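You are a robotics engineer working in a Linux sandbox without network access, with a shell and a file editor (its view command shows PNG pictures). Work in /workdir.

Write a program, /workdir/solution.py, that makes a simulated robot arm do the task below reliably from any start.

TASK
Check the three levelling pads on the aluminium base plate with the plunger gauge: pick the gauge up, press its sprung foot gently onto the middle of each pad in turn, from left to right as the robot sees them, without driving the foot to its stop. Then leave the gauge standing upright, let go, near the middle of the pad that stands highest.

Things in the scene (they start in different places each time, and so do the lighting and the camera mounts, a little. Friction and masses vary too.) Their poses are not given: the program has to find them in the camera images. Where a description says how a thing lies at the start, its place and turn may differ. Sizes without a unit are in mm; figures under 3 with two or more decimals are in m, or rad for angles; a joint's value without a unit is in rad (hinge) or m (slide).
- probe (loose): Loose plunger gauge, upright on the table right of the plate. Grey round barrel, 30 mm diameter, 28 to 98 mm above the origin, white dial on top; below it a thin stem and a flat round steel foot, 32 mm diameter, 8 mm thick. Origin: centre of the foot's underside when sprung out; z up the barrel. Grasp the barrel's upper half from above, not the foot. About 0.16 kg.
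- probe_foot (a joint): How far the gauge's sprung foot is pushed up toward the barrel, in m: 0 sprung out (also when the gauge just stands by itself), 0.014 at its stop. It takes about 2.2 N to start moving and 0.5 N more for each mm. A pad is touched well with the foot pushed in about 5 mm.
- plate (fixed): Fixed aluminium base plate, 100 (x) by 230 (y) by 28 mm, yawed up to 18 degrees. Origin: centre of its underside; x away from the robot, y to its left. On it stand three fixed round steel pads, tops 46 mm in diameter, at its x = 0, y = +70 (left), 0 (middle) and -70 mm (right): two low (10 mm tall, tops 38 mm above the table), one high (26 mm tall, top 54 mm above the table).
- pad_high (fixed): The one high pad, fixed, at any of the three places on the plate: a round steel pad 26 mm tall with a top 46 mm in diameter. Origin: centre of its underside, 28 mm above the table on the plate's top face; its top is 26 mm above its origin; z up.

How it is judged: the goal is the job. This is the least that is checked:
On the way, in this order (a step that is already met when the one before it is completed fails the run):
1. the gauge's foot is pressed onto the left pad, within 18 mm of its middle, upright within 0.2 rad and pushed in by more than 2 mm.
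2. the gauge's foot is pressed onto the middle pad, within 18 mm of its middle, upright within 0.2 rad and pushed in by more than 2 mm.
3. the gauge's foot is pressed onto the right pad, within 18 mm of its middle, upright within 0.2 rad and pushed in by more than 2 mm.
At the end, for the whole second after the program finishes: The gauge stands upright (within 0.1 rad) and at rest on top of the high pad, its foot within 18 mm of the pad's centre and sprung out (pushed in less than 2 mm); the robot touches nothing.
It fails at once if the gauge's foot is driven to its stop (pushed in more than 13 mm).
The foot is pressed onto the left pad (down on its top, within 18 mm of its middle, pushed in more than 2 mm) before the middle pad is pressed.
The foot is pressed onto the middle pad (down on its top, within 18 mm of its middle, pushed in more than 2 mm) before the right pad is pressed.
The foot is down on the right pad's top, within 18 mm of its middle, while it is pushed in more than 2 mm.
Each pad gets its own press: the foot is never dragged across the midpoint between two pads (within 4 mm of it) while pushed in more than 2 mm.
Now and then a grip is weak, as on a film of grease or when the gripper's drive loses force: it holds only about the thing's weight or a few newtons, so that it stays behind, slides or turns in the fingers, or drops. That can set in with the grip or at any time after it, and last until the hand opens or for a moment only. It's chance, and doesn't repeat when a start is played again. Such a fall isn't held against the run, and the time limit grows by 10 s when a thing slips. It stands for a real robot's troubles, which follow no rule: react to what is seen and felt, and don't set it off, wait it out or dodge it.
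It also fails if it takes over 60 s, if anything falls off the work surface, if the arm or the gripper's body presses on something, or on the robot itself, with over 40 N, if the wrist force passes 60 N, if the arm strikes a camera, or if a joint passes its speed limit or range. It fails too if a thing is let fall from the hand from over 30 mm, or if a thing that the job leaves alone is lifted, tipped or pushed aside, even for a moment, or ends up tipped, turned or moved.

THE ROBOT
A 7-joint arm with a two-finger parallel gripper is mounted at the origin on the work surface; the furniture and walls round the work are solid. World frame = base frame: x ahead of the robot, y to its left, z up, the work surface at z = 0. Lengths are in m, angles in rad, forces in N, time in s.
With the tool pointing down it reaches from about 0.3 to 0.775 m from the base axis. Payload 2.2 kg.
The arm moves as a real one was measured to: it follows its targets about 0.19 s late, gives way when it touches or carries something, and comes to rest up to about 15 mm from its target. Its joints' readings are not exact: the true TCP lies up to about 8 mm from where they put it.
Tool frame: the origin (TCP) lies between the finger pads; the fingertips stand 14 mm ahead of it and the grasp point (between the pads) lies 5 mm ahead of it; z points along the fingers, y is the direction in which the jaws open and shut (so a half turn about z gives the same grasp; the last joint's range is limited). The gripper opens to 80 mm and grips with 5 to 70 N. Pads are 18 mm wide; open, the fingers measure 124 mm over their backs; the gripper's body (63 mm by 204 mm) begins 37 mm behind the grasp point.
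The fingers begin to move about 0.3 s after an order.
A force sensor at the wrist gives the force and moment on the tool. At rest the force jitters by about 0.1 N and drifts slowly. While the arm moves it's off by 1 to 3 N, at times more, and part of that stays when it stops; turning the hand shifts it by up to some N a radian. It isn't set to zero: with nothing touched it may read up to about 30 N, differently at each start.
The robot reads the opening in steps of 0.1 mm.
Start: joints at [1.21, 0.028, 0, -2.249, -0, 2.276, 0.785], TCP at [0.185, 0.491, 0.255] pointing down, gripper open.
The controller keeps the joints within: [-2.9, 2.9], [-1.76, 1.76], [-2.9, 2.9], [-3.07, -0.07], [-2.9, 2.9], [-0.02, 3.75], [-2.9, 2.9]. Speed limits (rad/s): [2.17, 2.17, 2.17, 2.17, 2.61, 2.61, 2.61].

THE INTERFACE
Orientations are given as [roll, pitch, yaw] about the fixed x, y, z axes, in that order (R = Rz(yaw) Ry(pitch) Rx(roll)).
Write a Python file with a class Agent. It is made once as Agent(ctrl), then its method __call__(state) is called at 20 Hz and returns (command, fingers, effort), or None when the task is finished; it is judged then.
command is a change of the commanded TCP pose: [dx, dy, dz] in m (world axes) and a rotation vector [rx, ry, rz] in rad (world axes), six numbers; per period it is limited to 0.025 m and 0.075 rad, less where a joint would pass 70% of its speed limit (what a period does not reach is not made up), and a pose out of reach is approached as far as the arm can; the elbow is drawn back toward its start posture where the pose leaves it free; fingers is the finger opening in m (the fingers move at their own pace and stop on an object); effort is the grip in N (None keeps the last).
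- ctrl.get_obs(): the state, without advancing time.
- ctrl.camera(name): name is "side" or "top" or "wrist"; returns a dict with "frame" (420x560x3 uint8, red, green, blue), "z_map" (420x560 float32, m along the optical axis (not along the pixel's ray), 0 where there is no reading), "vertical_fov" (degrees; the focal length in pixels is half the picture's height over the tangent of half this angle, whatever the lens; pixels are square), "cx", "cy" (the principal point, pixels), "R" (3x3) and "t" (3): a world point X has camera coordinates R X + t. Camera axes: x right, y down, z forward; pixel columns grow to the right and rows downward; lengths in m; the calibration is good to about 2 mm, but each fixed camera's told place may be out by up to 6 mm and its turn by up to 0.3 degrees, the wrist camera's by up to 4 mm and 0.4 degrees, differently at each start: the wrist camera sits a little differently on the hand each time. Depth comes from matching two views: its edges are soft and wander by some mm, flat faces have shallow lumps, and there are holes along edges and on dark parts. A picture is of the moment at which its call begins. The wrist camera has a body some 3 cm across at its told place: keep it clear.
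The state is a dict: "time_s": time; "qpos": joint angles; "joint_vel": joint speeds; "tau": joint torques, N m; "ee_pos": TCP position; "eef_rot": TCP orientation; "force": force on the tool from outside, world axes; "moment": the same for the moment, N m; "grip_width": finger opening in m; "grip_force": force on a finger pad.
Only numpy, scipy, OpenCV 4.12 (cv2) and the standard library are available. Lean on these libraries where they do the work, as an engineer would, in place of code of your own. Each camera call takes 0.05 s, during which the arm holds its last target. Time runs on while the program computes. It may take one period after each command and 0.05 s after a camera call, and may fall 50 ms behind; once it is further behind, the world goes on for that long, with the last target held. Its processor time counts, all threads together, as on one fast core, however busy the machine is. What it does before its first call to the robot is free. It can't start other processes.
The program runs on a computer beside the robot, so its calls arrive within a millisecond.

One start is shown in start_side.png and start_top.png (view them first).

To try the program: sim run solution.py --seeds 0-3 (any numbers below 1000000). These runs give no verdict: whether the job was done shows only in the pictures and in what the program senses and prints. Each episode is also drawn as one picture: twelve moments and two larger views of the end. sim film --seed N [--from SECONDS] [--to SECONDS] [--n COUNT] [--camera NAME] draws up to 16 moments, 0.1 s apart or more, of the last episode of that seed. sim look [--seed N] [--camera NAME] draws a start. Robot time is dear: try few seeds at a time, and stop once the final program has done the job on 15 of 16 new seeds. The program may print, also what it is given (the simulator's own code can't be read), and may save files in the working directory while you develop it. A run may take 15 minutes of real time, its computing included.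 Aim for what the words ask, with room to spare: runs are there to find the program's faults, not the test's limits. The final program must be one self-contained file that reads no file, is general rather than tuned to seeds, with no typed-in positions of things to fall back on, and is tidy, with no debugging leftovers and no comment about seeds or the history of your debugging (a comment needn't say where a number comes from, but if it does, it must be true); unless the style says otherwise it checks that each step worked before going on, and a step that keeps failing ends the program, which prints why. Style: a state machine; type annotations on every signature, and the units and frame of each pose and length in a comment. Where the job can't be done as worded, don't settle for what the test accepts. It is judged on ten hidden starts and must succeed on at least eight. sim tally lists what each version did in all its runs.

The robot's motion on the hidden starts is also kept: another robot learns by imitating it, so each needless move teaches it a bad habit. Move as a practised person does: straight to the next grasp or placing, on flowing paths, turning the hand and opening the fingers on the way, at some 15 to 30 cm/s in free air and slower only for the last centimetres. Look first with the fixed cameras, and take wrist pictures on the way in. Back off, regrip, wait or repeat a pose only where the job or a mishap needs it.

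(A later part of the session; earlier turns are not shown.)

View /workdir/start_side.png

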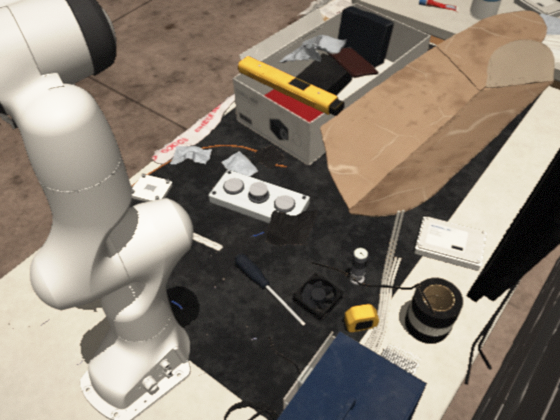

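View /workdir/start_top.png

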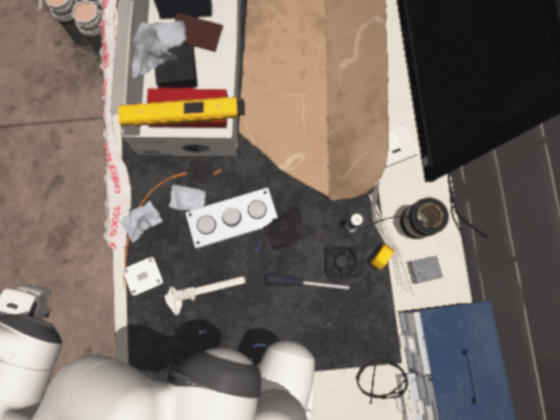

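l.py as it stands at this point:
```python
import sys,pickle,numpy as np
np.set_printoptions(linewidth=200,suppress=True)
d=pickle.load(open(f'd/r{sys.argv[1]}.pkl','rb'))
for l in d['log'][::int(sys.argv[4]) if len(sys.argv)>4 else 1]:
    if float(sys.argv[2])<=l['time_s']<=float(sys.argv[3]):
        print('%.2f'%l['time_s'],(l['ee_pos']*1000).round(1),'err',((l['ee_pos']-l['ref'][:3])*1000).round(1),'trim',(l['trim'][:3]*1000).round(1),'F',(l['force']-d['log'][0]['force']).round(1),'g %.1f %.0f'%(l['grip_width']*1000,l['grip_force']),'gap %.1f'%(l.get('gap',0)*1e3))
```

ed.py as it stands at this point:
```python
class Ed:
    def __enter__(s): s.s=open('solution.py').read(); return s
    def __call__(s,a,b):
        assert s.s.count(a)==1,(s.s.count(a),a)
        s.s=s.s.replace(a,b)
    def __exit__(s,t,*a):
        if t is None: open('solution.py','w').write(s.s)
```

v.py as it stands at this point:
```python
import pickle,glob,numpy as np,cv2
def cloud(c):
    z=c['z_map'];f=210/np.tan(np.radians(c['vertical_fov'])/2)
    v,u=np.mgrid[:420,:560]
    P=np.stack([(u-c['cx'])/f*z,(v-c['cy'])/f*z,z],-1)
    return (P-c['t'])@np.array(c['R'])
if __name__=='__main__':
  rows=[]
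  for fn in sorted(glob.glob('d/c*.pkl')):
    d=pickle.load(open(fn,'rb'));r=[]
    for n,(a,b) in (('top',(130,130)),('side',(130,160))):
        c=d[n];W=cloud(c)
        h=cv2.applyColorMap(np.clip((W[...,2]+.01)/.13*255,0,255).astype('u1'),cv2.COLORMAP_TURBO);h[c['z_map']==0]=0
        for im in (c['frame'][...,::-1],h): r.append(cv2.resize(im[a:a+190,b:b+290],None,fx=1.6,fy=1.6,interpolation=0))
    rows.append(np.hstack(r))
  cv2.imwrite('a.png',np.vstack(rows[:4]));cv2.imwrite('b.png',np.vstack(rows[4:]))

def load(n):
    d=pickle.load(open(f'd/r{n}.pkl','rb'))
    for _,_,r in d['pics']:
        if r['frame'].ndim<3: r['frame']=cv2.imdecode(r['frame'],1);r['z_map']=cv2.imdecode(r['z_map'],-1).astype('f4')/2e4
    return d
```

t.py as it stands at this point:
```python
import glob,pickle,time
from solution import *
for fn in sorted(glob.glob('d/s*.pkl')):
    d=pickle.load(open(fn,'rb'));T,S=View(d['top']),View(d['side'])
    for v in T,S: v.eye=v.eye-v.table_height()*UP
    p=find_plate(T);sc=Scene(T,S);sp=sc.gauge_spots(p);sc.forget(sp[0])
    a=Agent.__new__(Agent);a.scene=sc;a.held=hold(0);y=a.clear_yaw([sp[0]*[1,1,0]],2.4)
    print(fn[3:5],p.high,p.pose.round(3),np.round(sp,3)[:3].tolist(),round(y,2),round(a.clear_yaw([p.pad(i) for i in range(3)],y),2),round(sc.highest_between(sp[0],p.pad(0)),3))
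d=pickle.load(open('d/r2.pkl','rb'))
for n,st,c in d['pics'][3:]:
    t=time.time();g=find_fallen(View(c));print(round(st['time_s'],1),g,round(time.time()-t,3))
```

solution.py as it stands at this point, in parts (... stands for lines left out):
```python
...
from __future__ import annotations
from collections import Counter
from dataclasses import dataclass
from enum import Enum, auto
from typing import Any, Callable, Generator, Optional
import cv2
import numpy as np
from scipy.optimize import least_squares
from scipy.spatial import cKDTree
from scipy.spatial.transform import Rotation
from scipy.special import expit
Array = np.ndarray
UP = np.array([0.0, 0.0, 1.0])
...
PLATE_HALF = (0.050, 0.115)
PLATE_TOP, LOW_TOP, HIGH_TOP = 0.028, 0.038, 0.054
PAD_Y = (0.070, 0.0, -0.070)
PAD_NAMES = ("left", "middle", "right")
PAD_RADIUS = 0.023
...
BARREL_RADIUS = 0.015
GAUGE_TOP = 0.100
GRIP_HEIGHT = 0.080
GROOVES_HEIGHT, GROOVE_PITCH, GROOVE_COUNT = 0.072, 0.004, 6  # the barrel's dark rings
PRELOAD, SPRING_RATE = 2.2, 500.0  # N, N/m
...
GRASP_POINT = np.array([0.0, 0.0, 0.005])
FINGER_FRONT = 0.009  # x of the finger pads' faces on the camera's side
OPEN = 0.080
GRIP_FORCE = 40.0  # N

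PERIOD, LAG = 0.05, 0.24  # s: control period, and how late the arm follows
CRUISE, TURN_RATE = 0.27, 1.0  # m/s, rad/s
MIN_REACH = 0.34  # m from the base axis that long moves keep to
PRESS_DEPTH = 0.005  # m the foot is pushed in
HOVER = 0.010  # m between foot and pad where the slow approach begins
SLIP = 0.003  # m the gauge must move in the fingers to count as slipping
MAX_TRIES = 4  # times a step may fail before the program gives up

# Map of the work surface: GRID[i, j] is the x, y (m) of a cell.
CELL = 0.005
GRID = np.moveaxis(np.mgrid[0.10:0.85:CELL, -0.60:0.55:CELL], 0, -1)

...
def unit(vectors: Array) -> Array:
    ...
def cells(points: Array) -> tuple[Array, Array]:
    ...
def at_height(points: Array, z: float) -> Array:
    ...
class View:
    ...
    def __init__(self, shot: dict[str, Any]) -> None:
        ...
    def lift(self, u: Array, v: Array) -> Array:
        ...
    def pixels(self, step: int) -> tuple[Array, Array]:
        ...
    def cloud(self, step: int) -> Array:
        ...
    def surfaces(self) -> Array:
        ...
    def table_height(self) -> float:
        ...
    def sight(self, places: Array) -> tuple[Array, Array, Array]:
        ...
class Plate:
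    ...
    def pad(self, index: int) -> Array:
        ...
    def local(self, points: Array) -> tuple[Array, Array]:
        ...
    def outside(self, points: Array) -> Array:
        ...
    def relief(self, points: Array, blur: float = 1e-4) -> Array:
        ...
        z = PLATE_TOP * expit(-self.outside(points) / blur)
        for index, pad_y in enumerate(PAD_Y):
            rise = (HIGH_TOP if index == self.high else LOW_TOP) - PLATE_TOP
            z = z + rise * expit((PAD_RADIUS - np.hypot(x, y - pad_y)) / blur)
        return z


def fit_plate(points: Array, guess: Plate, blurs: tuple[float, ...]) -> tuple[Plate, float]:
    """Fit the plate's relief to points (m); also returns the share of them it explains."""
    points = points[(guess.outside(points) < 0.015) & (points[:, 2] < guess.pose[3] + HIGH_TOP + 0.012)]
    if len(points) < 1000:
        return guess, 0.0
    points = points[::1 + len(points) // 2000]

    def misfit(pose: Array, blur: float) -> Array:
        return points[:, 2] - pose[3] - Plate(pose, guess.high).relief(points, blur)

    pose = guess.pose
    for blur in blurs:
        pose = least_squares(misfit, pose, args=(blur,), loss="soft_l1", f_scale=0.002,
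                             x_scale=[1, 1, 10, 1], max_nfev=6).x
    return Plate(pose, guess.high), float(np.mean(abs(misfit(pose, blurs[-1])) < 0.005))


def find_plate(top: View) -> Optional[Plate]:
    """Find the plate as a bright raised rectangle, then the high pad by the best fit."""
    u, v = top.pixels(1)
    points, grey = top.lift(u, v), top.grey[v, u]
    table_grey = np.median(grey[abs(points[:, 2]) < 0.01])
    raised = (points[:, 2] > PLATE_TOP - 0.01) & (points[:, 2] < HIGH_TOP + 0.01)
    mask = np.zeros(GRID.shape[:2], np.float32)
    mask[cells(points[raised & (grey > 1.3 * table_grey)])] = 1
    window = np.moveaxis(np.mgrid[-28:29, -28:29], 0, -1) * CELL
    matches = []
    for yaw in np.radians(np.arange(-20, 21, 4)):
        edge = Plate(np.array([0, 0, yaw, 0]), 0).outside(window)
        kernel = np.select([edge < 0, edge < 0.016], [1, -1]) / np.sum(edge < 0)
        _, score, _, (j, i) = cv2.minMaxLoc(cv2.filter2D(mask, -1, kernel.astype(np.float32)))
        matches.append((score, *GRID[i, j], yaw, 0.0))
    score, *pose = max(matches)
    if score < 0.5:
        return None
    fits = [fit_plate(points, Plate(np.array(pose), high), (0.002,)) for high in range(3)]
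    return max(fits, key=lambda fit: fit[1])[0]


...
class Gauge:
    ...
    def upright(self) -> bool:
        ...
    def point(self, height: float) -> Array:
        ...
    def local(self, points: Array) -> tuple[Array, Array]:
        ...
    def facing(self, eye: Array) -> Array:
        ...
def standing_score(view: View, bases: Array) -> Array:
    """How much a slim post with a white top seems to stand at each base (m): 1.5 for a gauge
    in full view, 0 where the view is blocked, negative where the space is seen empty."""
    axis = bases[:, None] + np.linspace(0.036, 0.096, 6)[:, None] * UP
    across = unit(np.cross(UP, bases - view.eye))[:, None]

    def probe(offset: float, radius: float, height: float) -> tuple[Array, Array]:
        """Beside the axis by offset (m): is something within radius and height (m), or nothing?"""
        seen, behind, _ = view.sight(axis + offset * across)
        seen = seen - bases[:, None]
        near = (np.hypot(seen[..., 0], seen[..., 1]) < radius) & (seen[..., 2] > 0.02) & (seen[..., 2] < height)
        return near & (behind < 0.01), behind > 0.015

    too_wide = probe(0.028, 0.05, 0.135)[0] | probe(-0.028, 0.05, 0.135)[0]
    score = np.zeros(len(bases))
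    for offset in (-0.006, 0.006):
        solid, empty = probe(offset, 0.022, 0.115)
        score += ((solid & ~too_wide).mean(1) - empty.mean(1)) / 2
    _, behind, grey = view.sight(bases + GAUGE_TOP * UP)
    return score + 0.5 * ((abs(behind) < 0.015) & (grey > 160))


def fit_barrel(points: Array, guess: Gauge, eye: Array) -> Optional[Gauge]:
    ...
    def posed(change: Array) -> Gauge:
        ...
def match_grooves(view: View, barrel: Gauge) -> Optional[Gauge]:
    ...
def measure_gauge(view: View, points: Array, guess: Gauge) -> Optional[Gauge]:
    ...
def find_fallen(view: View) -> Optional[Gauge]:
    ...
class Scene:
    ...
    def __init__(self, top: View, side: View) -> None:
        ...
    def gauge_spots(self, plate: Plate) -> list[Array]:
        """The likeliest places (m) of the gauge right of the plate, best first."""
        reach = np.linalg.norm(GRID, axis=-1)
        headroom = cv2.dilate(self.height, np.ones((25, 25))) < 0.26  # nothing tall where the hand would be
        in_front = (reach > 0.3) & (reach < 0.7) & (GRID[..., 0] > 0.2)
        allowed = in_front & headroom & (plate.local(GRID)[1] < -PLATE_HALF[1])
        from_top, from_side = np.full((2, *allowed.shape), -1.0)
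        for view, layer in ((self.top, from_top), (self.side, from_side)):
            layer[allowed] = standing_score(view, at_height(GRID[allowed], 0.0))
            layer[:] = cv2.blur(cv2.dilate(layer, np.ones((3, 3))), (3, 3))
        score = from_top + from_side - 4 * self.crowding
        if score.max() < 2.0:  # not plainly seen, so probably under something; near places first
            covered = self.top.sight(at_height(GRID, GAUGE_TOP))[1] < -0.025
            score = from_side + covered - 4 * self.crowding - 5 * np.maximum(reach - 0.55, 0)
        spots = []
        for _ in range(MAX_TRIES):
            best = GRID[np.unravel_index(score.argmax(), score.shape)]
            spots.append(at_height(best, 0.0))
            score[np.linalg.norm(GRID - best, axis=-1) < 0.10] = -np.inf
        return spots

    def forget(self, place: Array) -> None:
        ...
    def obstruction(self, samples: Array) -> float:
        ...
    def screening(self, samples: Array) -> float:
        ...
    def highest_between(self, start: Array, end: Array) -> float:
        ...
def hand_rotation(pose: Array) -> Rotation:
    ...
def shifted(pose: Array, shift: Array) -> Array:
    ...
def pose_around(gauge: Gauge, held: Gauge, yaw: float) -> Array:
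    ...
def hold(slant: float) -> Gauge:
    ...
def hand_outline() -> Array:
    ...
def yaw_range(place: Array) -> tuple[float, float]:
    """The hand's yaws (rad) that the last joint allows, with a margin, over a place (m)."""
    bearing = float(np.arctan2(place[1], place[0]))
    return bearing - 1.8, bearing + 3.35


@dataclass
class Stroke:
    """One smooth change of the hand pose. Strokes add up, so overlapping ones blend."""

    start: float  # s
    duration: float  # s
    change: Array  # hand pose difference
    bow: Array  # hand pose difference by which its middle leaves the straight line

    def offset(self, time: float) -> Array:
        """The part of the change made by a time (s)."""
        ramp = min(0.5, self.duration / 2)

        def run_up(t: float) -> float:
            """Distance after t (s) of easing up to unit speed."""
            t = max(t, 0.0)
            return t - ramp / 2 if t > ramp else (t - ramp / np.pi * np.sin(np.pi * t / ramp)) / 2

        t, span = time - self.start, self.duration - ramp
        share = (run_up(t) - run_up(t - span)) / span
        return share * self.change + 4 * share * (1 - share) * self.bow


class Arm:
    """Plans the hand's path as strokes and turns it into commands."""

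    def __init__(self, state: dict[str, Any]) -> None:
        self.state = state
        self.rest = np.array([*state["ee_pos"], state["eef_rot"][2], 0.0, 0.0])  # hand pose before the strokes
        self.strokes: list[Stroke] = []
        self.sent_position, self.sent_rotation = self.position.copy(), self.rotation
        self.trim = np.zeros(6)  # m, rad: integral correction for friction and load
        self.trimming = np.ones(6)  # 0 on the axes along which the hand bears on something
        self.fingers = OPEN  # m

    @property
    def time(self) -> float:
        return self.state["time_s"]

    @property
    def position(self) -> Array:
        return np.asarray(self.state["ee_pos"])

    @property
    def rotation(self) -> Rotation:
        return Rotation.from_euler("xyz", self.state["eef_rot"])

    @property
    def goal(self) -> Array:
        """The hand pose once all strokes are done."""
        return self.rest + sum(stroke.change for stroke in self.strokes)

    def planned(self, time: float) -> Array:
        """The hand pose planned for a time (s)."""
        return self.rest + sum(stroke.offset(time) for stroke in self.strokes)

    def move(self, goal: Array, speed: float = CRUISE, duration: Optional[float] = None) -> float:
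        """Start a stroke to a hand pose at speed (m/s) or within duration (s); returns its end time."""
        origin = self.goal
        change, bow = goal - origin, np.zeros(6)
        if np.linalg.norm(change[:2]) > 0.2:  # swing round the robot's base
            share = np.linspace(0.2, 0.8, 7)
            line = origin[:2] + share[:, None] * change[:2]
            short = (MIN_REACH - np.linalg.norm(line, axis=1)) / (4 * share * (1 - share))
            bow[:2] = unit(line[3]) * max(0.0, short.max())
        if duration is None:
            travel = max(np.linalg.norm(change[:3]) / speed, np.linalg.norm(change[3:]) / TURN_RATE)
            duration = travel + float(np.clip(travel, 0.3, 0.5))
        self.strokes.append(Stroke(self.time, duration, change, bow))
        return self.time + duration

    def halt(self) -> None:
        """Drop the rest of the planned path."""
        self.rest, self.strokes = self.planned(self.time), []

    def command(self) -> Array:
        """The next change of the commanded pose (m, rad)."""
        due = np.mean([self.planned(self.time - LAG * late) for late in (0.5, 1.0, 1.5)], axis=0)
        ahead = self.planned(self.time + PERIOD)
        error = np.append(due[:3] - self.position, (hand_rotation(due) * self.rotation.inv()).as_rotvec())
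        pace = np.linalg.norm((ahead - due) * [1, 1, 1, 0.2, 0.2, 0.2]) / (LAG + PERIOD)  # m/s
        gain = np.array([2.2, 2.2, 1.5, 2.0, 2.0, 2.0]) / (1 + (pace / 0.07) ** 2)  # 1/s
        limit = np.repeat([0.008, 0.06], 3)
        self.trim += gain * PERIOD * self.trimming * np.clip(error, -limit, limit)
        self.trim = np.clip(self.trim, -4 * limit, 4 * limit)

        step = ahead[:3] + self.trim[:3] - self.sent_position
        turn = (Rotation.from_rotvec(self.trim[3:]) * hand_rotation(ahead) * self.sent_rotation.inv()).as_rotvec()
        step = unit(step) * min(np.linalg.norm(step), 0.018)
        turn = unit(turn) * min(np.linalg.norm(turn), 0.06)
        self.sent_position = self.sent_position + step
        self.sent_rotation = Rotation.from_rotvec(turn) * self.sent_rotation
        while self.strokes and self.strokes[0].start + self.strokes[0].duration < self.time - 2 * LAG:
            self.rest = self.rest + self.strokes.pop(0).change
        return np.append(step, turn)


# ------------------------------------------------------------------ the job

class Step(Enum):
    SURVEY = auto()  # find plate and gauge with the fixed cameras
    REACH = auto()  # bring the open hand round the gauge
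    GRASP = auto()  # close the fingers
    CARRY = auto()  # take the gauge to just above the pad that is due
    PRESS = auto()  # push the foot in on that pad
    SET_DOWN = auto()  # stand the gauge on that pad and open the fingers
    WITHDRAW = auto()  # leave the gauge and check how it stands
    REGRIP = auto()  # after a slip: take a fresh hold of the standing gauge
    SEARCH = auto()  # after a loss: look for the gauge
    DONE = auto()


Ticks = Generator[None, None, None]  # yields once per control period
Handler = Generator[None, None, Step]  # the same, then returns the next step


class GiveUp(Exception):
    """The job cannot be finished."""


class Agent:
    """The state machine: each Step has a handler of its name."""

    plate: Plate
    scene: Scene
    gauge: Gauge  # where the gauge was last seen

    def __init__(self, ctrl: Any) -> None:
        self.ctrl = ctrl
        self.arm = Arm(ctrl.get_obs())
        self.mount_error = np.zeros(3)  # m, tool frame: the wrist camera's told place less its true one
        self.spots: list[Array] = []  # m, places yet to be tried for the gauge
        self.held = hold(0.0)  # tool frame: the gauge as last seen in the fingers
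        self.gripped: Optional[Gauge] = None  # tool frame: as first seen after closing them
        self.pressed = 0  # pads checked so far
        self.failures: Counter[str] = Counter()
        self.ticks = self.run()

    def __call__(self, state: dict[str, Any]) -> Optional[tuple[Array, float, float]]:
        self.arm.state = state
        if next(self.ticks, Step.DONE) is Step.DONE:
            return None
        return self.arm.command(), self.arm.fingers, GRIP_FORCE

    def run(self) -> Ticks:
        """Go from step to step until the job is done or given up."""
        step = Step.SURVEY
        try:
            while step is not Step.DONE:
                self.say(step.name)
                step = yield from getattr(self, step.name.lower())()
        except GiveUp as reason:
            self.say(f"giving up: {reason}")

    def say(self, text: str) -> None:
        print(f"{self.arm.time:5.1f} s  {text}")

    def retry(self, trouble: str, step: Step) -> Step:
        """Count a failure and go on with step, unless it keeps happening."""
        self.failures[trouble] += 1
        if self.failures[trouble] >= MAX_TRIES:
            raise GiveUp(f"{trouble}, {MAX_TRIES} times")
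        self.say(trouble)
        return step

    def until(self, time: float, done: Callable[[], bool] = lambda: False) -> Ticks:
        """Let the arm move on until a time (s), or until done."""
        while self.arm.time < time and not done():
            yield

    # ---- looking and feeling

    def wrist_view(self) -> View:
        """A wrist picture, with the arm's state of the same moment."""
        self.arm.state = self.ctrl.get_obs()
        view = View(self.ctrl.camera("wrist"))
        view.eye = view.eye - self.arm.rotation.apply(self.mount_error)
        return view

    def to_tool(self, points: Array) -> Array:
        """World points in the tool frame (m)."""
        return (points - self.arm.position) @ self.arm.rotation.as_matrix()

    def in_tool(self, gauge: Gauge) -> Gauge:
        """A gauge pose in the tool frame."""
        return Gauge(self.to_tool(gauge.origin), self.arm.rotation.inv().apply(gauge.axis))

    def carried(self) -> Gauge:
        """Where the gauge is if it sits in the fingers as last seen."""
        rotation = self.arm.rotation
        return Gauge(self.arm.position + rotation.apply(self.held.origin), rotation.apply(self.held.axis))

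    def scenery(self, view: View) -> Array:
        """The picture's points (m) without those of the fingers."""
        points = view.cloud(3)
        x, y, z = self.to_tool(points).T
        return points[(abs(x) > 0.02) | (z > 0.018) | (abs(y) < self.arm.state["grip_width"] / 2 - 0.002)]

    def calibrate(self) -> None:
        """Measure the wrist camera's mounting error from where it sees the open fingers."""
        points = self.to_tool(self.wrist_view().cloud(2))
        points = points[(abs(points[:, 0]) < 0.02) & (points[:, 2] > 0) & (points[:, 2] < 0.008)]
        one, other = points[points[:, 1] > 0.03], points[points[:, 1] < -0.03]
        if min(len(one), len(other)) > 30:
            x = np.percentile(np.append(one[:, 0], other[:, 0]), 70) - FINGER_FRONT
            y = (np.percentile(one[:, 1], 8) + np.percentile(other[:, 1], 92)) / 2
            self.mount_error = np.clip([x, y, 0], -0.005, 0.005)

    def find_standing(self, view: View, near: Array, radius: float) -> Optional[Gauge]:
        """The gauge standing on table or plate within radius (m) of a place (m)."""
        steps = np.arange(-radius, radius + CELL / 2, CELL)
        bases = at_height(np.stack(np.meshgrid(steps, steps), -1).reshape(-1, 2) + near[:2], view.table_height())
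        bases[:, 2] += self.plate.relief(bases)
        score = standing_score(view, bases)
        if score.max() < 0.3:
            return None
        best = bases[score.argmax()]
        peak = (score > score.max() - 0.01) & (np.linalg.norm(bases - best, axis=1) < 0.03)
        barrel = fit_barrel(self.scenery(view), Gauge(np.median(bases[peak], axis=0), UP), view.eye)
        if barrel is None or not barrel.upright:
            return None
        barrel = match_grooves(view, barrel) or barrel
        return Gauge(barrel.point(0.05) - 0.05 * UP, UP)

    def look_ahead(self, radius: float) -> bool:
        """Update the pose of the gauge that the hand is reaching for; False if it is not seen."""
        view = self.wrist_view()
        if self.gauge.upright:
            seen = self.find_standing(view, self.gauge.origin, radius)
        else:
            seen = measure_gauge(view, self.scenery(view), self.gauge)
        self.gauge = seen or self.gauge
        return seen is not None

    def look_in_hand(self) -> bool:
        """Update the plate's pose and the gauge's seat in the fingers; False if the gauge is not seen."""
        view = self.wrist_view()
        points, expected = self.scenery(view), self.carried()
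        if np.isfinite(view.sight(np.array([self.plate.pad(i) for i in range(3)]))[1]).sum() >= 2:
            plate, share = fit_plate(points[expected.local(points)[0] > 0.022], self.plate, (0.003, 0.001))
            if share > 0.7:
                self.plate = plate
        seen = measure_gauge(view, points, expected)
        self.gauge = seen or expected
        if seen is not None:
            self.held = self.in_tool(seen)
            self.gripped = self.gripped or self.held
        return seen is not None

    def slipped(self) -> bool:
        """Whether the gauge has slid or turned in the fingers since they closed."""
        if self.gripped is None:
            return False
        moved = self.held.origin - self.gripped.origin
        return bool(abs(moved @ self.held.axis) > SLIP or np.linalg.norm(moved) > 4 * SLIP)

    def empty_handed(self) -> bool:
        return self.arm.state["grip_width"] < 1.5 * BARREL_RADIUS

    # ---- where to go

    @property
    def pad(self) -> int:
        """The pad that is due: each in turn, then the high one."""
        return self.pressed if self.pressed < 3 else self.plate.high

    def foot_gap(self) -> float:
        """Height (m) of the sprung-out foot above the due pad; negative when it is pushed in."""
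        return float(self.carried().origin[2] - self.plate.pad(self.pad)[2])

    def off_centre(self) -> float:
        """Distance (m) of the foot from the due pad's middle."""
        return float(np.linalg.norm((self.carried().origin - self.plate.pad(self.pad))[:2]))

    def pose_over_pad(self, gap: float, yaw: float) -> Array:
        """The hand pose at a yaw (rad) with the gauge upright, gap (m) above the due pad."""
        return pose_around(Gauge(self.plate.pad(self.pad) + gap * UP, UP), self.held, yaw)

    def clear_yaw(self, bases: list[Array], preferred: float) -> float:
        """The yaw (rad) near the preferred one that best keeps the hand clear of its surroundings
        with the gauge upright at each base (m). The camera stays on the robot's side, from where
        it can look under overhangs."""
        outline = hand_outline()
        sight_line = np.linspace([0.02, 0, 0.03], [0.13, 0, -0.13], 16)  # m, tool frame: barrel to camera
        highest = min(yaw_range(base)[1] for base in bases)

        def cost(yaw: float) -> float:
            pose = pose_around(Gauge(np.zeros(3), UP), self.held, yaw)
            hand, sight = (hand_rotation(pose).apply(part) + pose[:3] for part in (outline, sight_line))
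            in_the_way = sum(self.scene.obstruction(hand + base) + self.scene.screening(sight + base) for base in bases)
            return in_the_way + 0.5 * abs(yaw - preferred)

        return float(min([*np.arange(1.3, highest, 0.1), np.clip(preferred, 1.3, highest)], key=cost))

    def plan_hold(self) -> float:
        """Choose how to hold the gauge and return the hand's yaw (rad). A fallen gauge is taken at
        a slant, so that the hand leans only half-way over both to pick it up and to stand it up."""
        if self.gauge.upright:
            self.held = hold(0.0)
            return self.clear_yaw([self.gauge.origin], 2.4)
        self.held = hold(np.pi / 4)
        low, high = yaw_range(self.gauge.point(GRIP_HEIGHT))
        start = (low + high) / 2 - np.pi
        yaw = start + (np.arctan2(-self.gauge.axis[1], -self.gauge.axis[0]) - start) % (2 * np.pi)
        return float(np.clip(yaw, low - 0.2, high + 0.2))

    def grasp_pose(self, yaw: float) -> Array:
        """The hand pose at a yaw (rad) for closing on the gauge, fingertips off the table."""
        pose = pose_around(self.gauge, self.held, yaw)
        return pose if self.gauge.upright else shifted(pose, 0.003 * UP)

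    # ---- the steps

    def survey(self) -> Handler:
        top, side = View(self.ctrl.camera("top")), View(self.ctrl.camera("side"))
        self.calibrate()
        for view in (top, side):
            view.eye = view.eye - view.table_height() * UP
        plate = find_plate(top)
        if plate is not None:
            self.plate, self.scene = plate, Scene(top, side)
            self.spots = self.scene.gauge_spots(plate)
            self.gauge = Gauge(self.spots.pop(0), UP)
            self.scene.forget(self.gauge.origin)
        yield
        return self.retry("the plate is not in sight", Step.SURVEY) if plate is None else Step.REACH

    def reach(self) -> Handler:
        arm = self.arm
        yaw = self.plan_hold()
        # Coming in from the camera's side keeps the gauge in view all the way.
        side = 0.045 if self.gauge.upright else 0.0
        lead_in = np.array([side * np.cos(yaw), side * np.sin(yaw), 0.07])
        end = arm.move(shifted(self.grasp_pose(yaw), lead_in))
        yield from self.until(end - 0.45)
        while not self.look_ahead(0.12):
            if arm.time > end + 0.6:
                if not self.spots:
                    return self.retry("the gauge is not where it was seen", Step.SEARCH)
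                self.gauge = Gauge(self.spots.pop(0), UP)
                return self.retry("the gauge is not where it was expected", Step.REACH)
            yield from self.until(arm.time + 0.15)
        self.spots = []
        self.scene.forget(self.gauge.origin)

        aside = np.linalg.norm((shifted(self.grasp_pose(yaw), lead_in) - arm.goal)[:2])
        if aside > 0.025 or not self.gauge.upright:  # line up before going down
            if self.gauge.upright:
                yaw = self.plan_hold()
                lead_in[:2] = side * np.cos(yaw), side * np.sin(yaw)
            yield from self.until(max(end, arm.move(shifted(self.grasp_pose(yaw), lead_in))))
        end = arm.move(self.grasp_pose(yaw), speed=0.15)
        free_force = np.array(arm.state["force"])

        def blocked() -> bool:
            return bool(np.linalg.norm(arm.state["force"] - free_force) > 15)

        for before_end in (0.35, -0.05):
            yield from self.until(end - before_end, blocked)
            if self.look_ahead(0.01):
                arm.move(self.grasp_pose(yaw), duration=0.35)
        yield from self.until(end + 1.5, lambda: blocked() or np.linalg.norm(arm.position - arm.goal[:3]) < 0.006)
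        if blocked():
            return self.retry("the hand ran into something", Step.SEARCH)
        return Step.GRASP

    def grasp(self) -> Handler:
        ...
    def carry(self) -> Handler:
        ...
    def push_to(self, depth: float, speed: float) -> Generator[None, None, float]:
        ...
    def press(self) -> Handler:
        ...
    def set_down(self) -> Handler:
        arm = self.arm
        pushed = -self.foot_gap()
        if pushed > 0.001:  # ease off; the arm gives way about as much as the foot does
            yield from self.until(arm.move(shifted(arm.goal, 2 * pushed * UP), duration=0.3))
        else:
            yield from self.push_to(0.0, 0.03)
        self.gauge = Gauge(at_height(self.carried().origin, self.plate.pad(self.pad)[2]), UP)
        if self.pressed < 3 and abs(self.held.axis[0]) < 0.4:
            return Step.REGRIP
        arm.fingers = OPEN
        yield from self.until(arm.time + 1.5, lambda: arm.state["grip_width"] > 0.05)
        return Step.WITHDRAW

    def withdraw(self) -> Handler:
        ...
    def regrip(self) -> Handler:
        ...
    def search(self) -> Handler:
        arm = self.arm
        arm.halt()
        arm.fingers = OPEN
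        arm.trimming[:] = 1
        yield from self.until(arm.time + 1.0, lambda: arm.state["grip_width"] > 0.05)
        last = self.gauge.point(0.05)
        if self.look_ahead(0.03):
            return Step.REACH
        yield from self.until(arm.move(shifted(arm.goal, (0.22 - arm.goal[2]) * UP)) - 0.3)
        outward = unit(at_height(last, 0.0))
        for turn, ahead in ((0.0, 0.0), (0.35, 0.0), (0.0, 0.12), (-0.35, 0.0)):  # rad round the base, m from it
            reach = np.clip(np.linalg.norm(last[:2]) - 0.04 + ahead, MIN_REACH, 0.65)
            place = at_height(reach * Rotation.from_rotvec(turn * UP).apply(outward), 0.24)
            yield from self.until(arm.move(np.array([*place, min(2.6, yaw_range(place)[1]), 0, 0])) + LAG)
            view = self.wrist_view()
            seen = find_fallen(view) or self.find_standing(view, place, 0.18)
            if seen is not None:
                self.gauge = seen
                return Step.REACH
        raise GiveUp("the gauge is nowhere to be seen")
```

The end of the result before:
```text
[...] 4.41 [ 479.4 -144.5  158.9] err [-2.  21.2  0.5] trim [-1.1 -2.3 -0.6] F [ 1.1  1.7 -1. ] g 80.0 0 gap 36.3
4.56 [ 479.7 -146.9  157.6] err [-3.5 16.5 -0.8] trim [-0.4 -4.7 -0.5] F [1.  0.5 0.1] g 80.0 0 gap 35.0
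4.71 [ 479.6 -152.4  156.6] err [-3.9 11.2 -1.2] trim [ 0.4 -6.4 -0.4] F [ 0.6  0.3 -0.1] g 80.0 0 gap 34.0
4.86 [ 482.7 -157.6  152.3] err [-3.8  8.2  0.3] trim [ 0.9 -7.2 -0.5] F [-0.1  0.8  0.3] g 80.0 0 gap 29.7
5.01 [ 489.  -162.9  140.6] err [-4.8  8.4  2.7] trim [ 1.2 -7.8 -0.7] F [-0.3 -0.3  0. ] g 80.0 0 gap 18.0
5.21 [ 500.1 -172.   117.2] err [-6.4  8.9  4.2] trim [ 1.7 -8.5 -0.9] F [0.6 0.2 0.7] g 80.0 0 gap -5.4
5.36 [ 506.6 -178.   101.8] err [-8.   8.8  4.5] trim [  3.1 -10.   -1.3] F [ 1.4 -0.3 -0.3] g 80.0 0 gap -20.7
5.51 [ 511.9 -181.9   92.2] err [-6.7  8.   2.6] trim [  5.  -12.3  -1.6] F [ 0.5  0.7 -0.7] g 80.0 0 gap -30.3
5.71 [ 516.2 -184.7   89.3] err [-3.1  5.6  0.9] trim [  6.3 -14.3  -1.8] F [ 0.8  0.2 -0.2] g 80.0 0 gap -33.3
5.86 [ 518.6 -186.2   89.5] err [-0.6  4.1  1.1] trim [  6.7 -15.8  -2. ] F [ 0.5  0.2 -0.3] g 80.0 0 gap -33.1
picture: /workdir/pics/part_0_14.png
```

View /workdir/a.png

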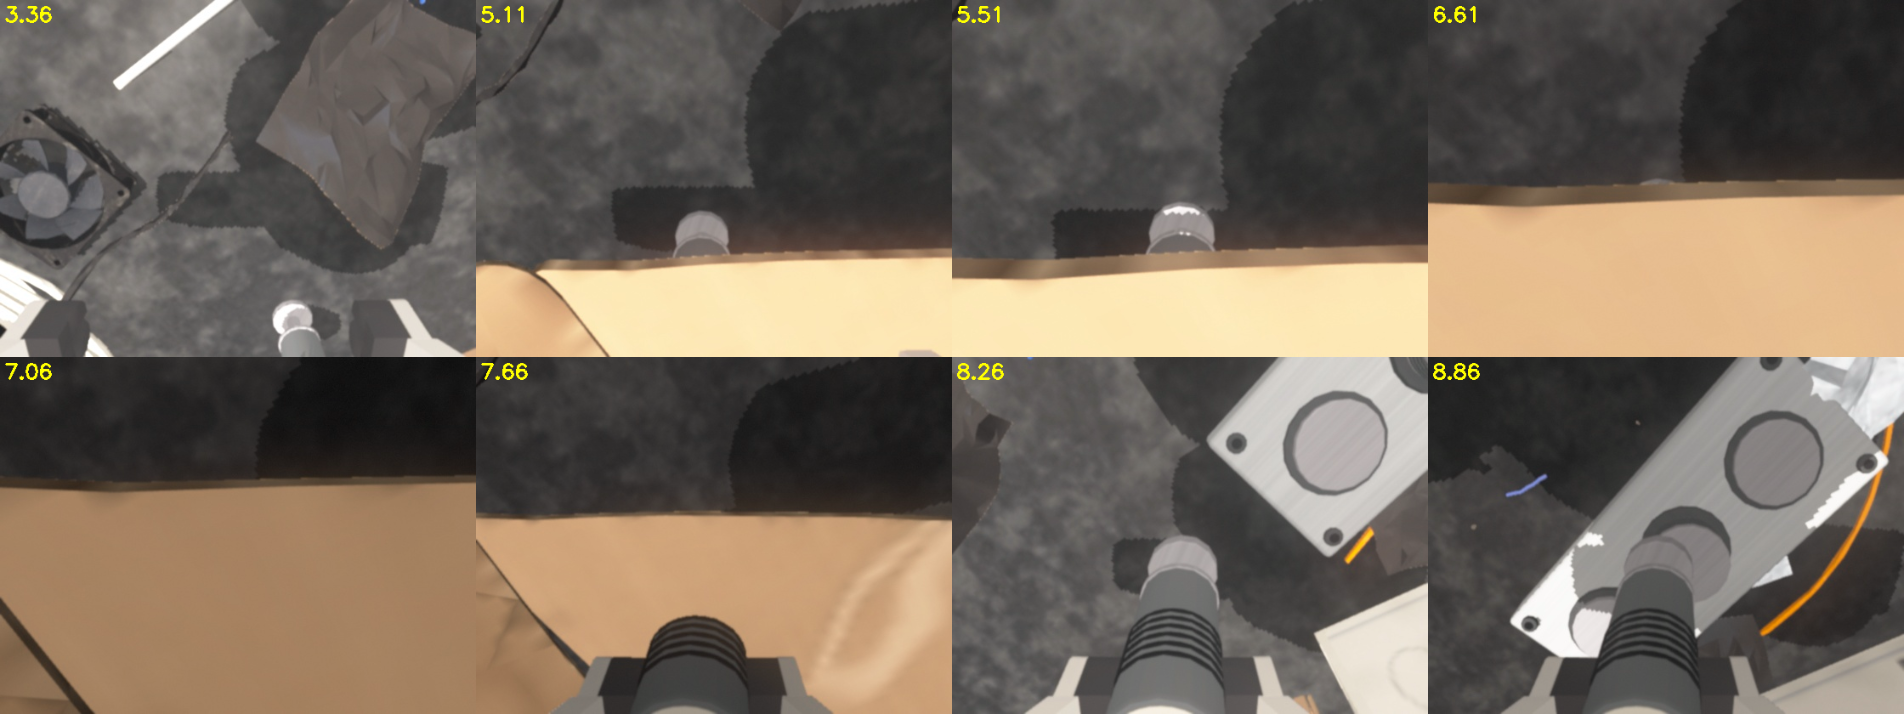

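```bash
cd /workdir; python3 l.py 7 14.3 16.2 2; python3 - <<'E'
from ed import Ed
with Ed() as rep:
    rep("SLIP = 0.003 ","SLIP = 0.002 ")
    rep("np.linalg.norm(moved) > 4 * SLIP","np.linalg.norm(moved) > 6 * SLIP")
    rep('''def fit_plate(points: Array, guess: Plate, blurs: tuple[float, ...]) -> tuple[Plate, float]:
    """Fit the plate's relief to points (m); also returns the share of them it explains."""''','''def fit_plate(points: Array, guess: Plate, blurs: tuple[float, ...], turn: bool) -> tuple[Plate, float]:
    """Shift, and if asked turn, the plate to fit points (m), with edges softened by each blur (m)
    in turn. Also returns the share of the points that it explains."""''')
    rep('''    def misfit(pose: Array, blur: float) -> Array:
        return points[:, 2] - pose[3] - Plate(pose, guess.high).relief(points, blur)

    pose = guess.pose
    for blur in blurs:
        pose = least_squares(misfit, pose, args=(blur,), loss="soft_l1", f_scale=0.002,
                             x_scale=[1, 1, 10, 1], max_nfev=6).x
    return Plate(pose, guess.high), float(np.mean(abs(misfit(pose, blurs[-1])) < 0.005))
''','''    freedoms = np.diag([1.0, 1.0, 10.0, 1.0])[[True, True, turn, True]]

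    def misfit(change: Array, blur: float) -> Array:
        plate = Plate(guess.pose + change @ freedoms, guess.high)
        return points[:, 2] - plate.pose[3] - plate.relief(points, blur)

    change = np.zeros(len(freedoms))
    for blur in blurs:
        change = least_squares(misfit, change, args=(blur,), loss="soft_l1", f_scale=0.002, max_nfev=8).x
    return Plate(guess.pose + change @ freedoms, guess.high), float(np.mean(abs(misfit(change, blurs[-1])) < 0.005))
''')
    rep("(0.002,)) for high","(0.002,), turn=True) for high")
    rep('''            plate, share = fit_plate(points[expected.local(points)[0] > 0.022], self.plate, (0.003, 0.001))
''','''            beside_gauge = points[expected.local(points)[0] > 0.022]
            plate, share = fit_plate(beside_gauge, self.plate, (0.003, 0.001), turn=False)
''')
    rep('''        if score.max() < 2.0:  # not plainly seen, so probably under something; near places first
            covered = self.top.sight(at_height(GRID, GAUGE_TOP))[1] < -0.025
            score = from_side + covered - 4 * self.crowding - 5 * np.maximum(reach - 0.55, 0)
''','''        if score.max() > 2.0:
            return [at_height(GRID[np.unravel_index(score.argmax(), score.shape)], 0.0)]
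        # Not plainly seen, so it probably stands under something; near places come first.
        covered = self.top.sight(at_height(GRID, GAUGE_TOP))[1] < -0.025
        score = from_side + covered - 4 * self.crowding - 5 * np.maximum(reach - 0.55, 0)
''')
    rep('''"""The likeliest places (m) of the gauge right of the plate, best first."""''','''"""The gauge's place (m) right of the plate if it is plainly seen, else the likeliest ones."""''')
    rep('''        score += ((solid & ~too_wide).mean(1) - empty.mean(1)) / 2
''','''        score += ((solid & ~too_wide).astype(float) - empty) @ weights / 2
''')
    rep('''    score = np.zeros(len(bases))
''','''    weights = np.array([3, 3, 2, 2, 1, 1]) / 12  # the low part tells it from things that hang
    score = np.zeros(len(bases))
''')
    rep('''        """Drop the rest of the planned path."""
        self.rest, self.strokes = self.planned(self.time), []
''','''        """Drop the rest of the planned path and coast to a stop."""
        coast = 0.3  # s
        here = self.planned(self.time)
        change = (self.planned(self.time + PERIOD) - here) / PERIOD * coast
        self.rest, self.strokes = here - change / 2, [Stroke(self.time - coast, 2 * coast, change, np.zeros(6))]
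''')
    rep('''            self.gauge = Gauge(self.spots.pop(0), UP)
            self.scene.forget(self.gauge.origin)
''','''            self.gauge = Gauge(self.spots[0], UP)
            self.scene.forget(self.gauge.origin)
''')
    a=rep.s.index("        yaw = self.plan_hold()\n        # Coming");b=rep.s.index("        end = arm.move(self.grasp_pose(yaw), speed=0.15)")
    rep.s=rep.s[:a]+'''        yaw = self.plan_hold()
        end = arm.move(self.lead_in(yaw))
        yield from self.until(end - (1.0 if len(self.spots) > 1 else 0.45))
        while not self.look_ahead(0.15 if len(self.spots) > 1 else 0.04) and self.spots:
            if arm.time > end + 0.6:
                self.spots.pop(0)
                if not self.spots:
                    return self.retry("the gauge is not where it was expected", Step.SEARCH)
                self.gauge = Gauge(self.spots[0], UP)
                return self.retry("the gauge is not at the likeliest place", Step.REACH)
            yield from self.until(arm.time + 0.15)
        self.spots = []
        self.scene.forget(self.gauge.origin)
        if np.linalg.norm((self.lead_in(yaw) - arm.goal)[:2]) > 0.025:
            arm.halt()
            yaw = self.plan_hold()
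            end = arm.move(self.lead_in(yaw))
        yield from self.until(end - 0.4 if self.gauge.upright else end + LAG)

'''+rep.s[b:]
    rep('''    # ---- the steps
''','''    def lead_in(self, yaw: float) -> Array:
        """The hand pose at a yaw (rad) from which to go down to the gauge. Coming in from the
        camera's side keeps a standing gauge in view."""
        side = 0.045 if self.gauge.upright else 0.0
        return shifted(self.grasp_pose(yaw), np.array([side * np.cos(yaw), side * np.sin(yaw), 0.07]))

    # ---- the steps
''')
    rep("# m, places yet to be tried for the gauge","# m, where the gauge may be, until the wrist camera has seen it")
    rep("2 * pushed * UP","(2 * pushed + 0.003) * UP")
    rep('''        for turn, ahead in ((0.0, 0.0), (0.35, 0.0), (0.0, 0.12), (-0.35, 0.0)):  # rad round the base, m from it
            reach = np.clip(np.linalg.norm(last[:2]) - 0.04 + ahead, MIN_REACH, 0.65)
            place = at_height(reach * Rotation.from_rotvec(turn * UP).apply(outward), 0.24)
''','''        # Places to look from: rad round the base and m outward from where it was last, m high.
        for turn, ahead, height in ((0, -0.04, 0.24), (0, -0.12, 0.17), (0.35, -0.04, 0.26),
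                                    (0, 0.08, 0.28), (-0.35, -0.04, 0.26)):
            reach = np.clip(np.linalg.norm(last[:2]) + ahead, MIN_REACH, 0.65)
            place = at_height(reach * Rotation.from_rotvec(turn * UP).apply(outward), height)
''')
E
cat > t.py <<'E'
import glob,pickle,time
from solution import *
from v import load
import solution
D=[(fn[2:5],pickle.load(open(fn,'rb'))) for fn in sorted(glob.glob('d/s*.pkl'))]+[(fn[2:],{n:c for n,_,c in load(fn[3:-4])['pics']}) for fn in sorted(glob.glob('d/r*.pkl'))]
src=open('solution.py').read().replace("at_height(best, 0.0)","at_height(best, score.max())").replace("score.shape)], 0.0)]","score.shape)], score.max())]");exec(src)
for k,d in D:
    T,S=View(d['top']),View(d['side'])
    for v in T,S: v.eye=v.eye-v.table_height()*UP
    p=find_plate(T);sc=Scene(T,S);sp=sc.gauge_spots(p)
    print(k,p.high,p.pose.round(3),np.round(sp,3)[:3].tolist())
E
python3 t.py
```

```text
14.39 [450.  -18.9 132.9] err [ 0.   2.4 12.6] trim [-0.1 -3.   4.7] F [-4.8  1.4  3.6] g 29.3 40 gap -4.2
14.54 [450.  -18.8 132.4] err [-0.   2.4 12.1] trim [-0.1 -3.   4.7] F [-4.7  1.2  3.7] g 29.3 40 gap -4.7
14.64 [450.  -18.8 132.4] err [-0.   2.4 12.1] trim [-0.1 -3.   4.7] F [-4.7  1.1  3.7] g 29.3 40 gap -4.7
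14.74 [450.2 -18.9 132.5] err [ 0.1  2.4 10.2] trim [-0.1 -3.   4.7] F [-5.   1.1  3.6] g 29.3 40 gap -4.5
14.84 [450.5 -18.9 132.9] err [0.5 2.3 5.5] trim [-0.1 -3.   4.7] F [-4.6  1.   3.6] g 29.3 40 gap -4.2
14.94 [450.7 -18.9 133.1] err [0.7 2.3 4.4] trim [-0.1 -3.   4.7] F [-4.7  0.9  3.6] g 29.3 40 gap -4.0
15.04 [450.8 -18.9 133.1] err [0.7 2.3 4.4] trim [-0.1 -3.   4.7] F [-4.4  0.8 -0.1] g 31.5 0 gap -4.0
15.14 [450.7 -18.8 133.1] err [0.7 2.4 4.4] trim [-0.1 -3.   4.7] F [-3.9  1.   0.1] g 40.0 0 gap -4.0
15.24 [450.7 -18.9 133.1] err [0.7 2.4 4.4] trim [-0.1 -3.   4.7] F [-4.   0.9 -0.1] g 49.9 0 gap -4.0
15.34 [450.7 -18.9 133.1] err [0.7 2.4 4.4] trim [-0.2 -3.6  4. ] F [-3.9  0.9  0.2] g 59.9 0 gap -4.0
15.44 [450.7 -18.9 133.1] err [0.7 2.4 4.4] trim [-0.3 -4.   3.5] F [-4.   1.  -0.1] g 69.9 0 gap -4.0
15.54 [450.8 -19.  133.1] err [0.7 2.2 4.4] trim [-0.4 -4.2  3.3] F [-4.4  1.  -0.2] g 78.2 0 gap -4.0
15.64 [451.3 -19.3 135.2] err [1.3 1.9 4.3] trim [-0.5 -4.3  3.2] F [-4.5  0.5 -1. ] g 79.8 0 gap -1.9
15.74 [452.5 -19.3 144.3] err [2.4 1.9 2.4] trim [-0.5 -4.4  3.2] F [-2.9  0.5 -2.2] g 80.0 0 gap 7.3
15.84 [454.8 -19.2 160.3] err [ 4.6  2.  -0.4] trim [-0.8 -4.5  3.3] F [-3.3  1.8  0.5] g 80.0 0 gap 23.2
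15.94 [456.3 -19.1 176.5] err [ 6.   2.  -1.9] trim [-1.5 -4.8  3.1] F [-5.   1.6  1. ] g 80.0 0 gap 39.4
16.04 [456.4 -19.2 186.7] err [ 6.   2.  -0.7] trim [-2.7 -5.2  2.7] F [-4.5  1.3  2.1] g 80.0 0 gap 49.6
16.14 [456.3 -19.5 190.5] err [5.9 1.7 1.9] trim [-3.4 -5.4  2.5] F [-4.2  1.4  0.8] g 80.0 0 gap 53.4
s00 1 [ 0.429  0.176 -0.211 -0.001] [[0.5, -0.125, 1.708], [0.465, -0.27, 1.201], [0.56, -0.23, 0.848]]
s01 0 [ 0.506  0.095  0.282 -0.002] [[0.33, -0.325, 2.713]]
s02 1 [ 0.54   0.211 -0.166  0.001] [[0.39, -0.18, 3.0]]
s03 2 [ 0.459  0.109  0.103 -0.002] [[0.45, -0.16, 2.958]]
s04 0 [ 0.467  0.249 -0.158 -0.001] [[0.365, -0.32, 2.958]]
s05 1 [ 0.505  0.094 -0.077 -0.   ] [[0.48, -0.12, 2.863]]
s06 1 [ 0.444  0.193 -0.009 -0.001] [[0.48, -0.225, 2.458], [0.625, 0.07, 1.147], [0.54, -0.12, 1.088]]
s07 2 [ 0.452  0.056 -0.107 -0.   ] [[0.425, -0.175, 2.991]]
s08 1 [ 0.454  0.081  0.174 -0.   ] [[0.42, -0.285, 2.646]]
s09 0 [ 0.432  0.094  0.182 -0.001] [[0.445, -0.225, 2.75]]
s10 1 [ 0.444  0.059 -0.155 -0.   ] [[0.405, -0.225, 3.0]]
s11 2 [ 0.47   0.085 -0.211 -0.002] [[0.47, -0.135, 2.847]]
s12 0 [ 0.422  0.093 -0.125 -0.   ] [[0.49, -0.27, 1.786], [0.515, -0.13, 1.0], [0.575, -0.05, 0.822]]
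s13 0 [ 0.538  0.064 -0.073 -0.   ] [[0.415, -0.175, 2.944]]
s14 1 [ 0.482  0.2    0.238 -0.001] [[0.51, -0.18, 1.583], [0.445, -0.285, 1.329], [0.625, 0.07, 1.168]]
s15 1 [ 0.455  0.211 -0.181  0.   ] [[0.405, -0.24, 2.667]]
s16 0 [ 0.526  0.03  -0.046 -0.001] [[0.44, -0.265, 2.521]]
s17 2 [ 0.481  0.236  0.002 -0.001] [[0.32, -0.305, 2.958]]
s18 2 [ 0.475  0.255 -0.136  0.   ] [[0.405, -0.235, 2.979]]
s19 0 [ 0.424  0.259 -0.187 -0.   ] [[0.43, -0.195, 2.977]]
s20 1 [ 0.432  0.142  0.058 -0.003] [[0.405, -0.195, 3.0]]
s21 2 [ 0.523  0.167 -0.17   0.   ] [[0.41, -0.2, 2.847]]
s22 1 [ 0.477  0.014  0.127 -0.001] [[0.405, -0.21, 3.0]]
s23 2 [ 0.516  0.084 -0.14  -0.001] [[0.42, -0.155, 2.979]]
r0.pkl 1 [ 0.43   0.176 -0.207 -0.   ] [[0.495, -0.13, 1.688], [0.465, -0.27, 1.403], [0.575, -0.045, 0.79]]
r10.pkl 1 [ 0.444  0.058 -0.151 -0.   ] [[0.405, -0.225, 3.0]]
r14.pkl 1 [ 0.482  0.199  0.236 -0.   ] [[0.445, -0.285, 1.792], [0.51, -0.185, 1.583], [0.555, -0.085, 1.026]]
r16.pkl 0 [ 0.527  0.029 -0.046 -0.001] [[0.44, -0.265, 2.738]]
r2.pkl 1 [ 0.54   0.21  -0.173  0.001] [[0.385, -0.18, 3.0]]
r4.pkl 0 [ 0.467  0.247 -0.166 -0.002] [[0.355, -0.325, 2.958]]
r7.pkl 2 [ 0.452  0.055 -0.093 -0.   ] [[0.425, -0.175, 2.917]]
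```

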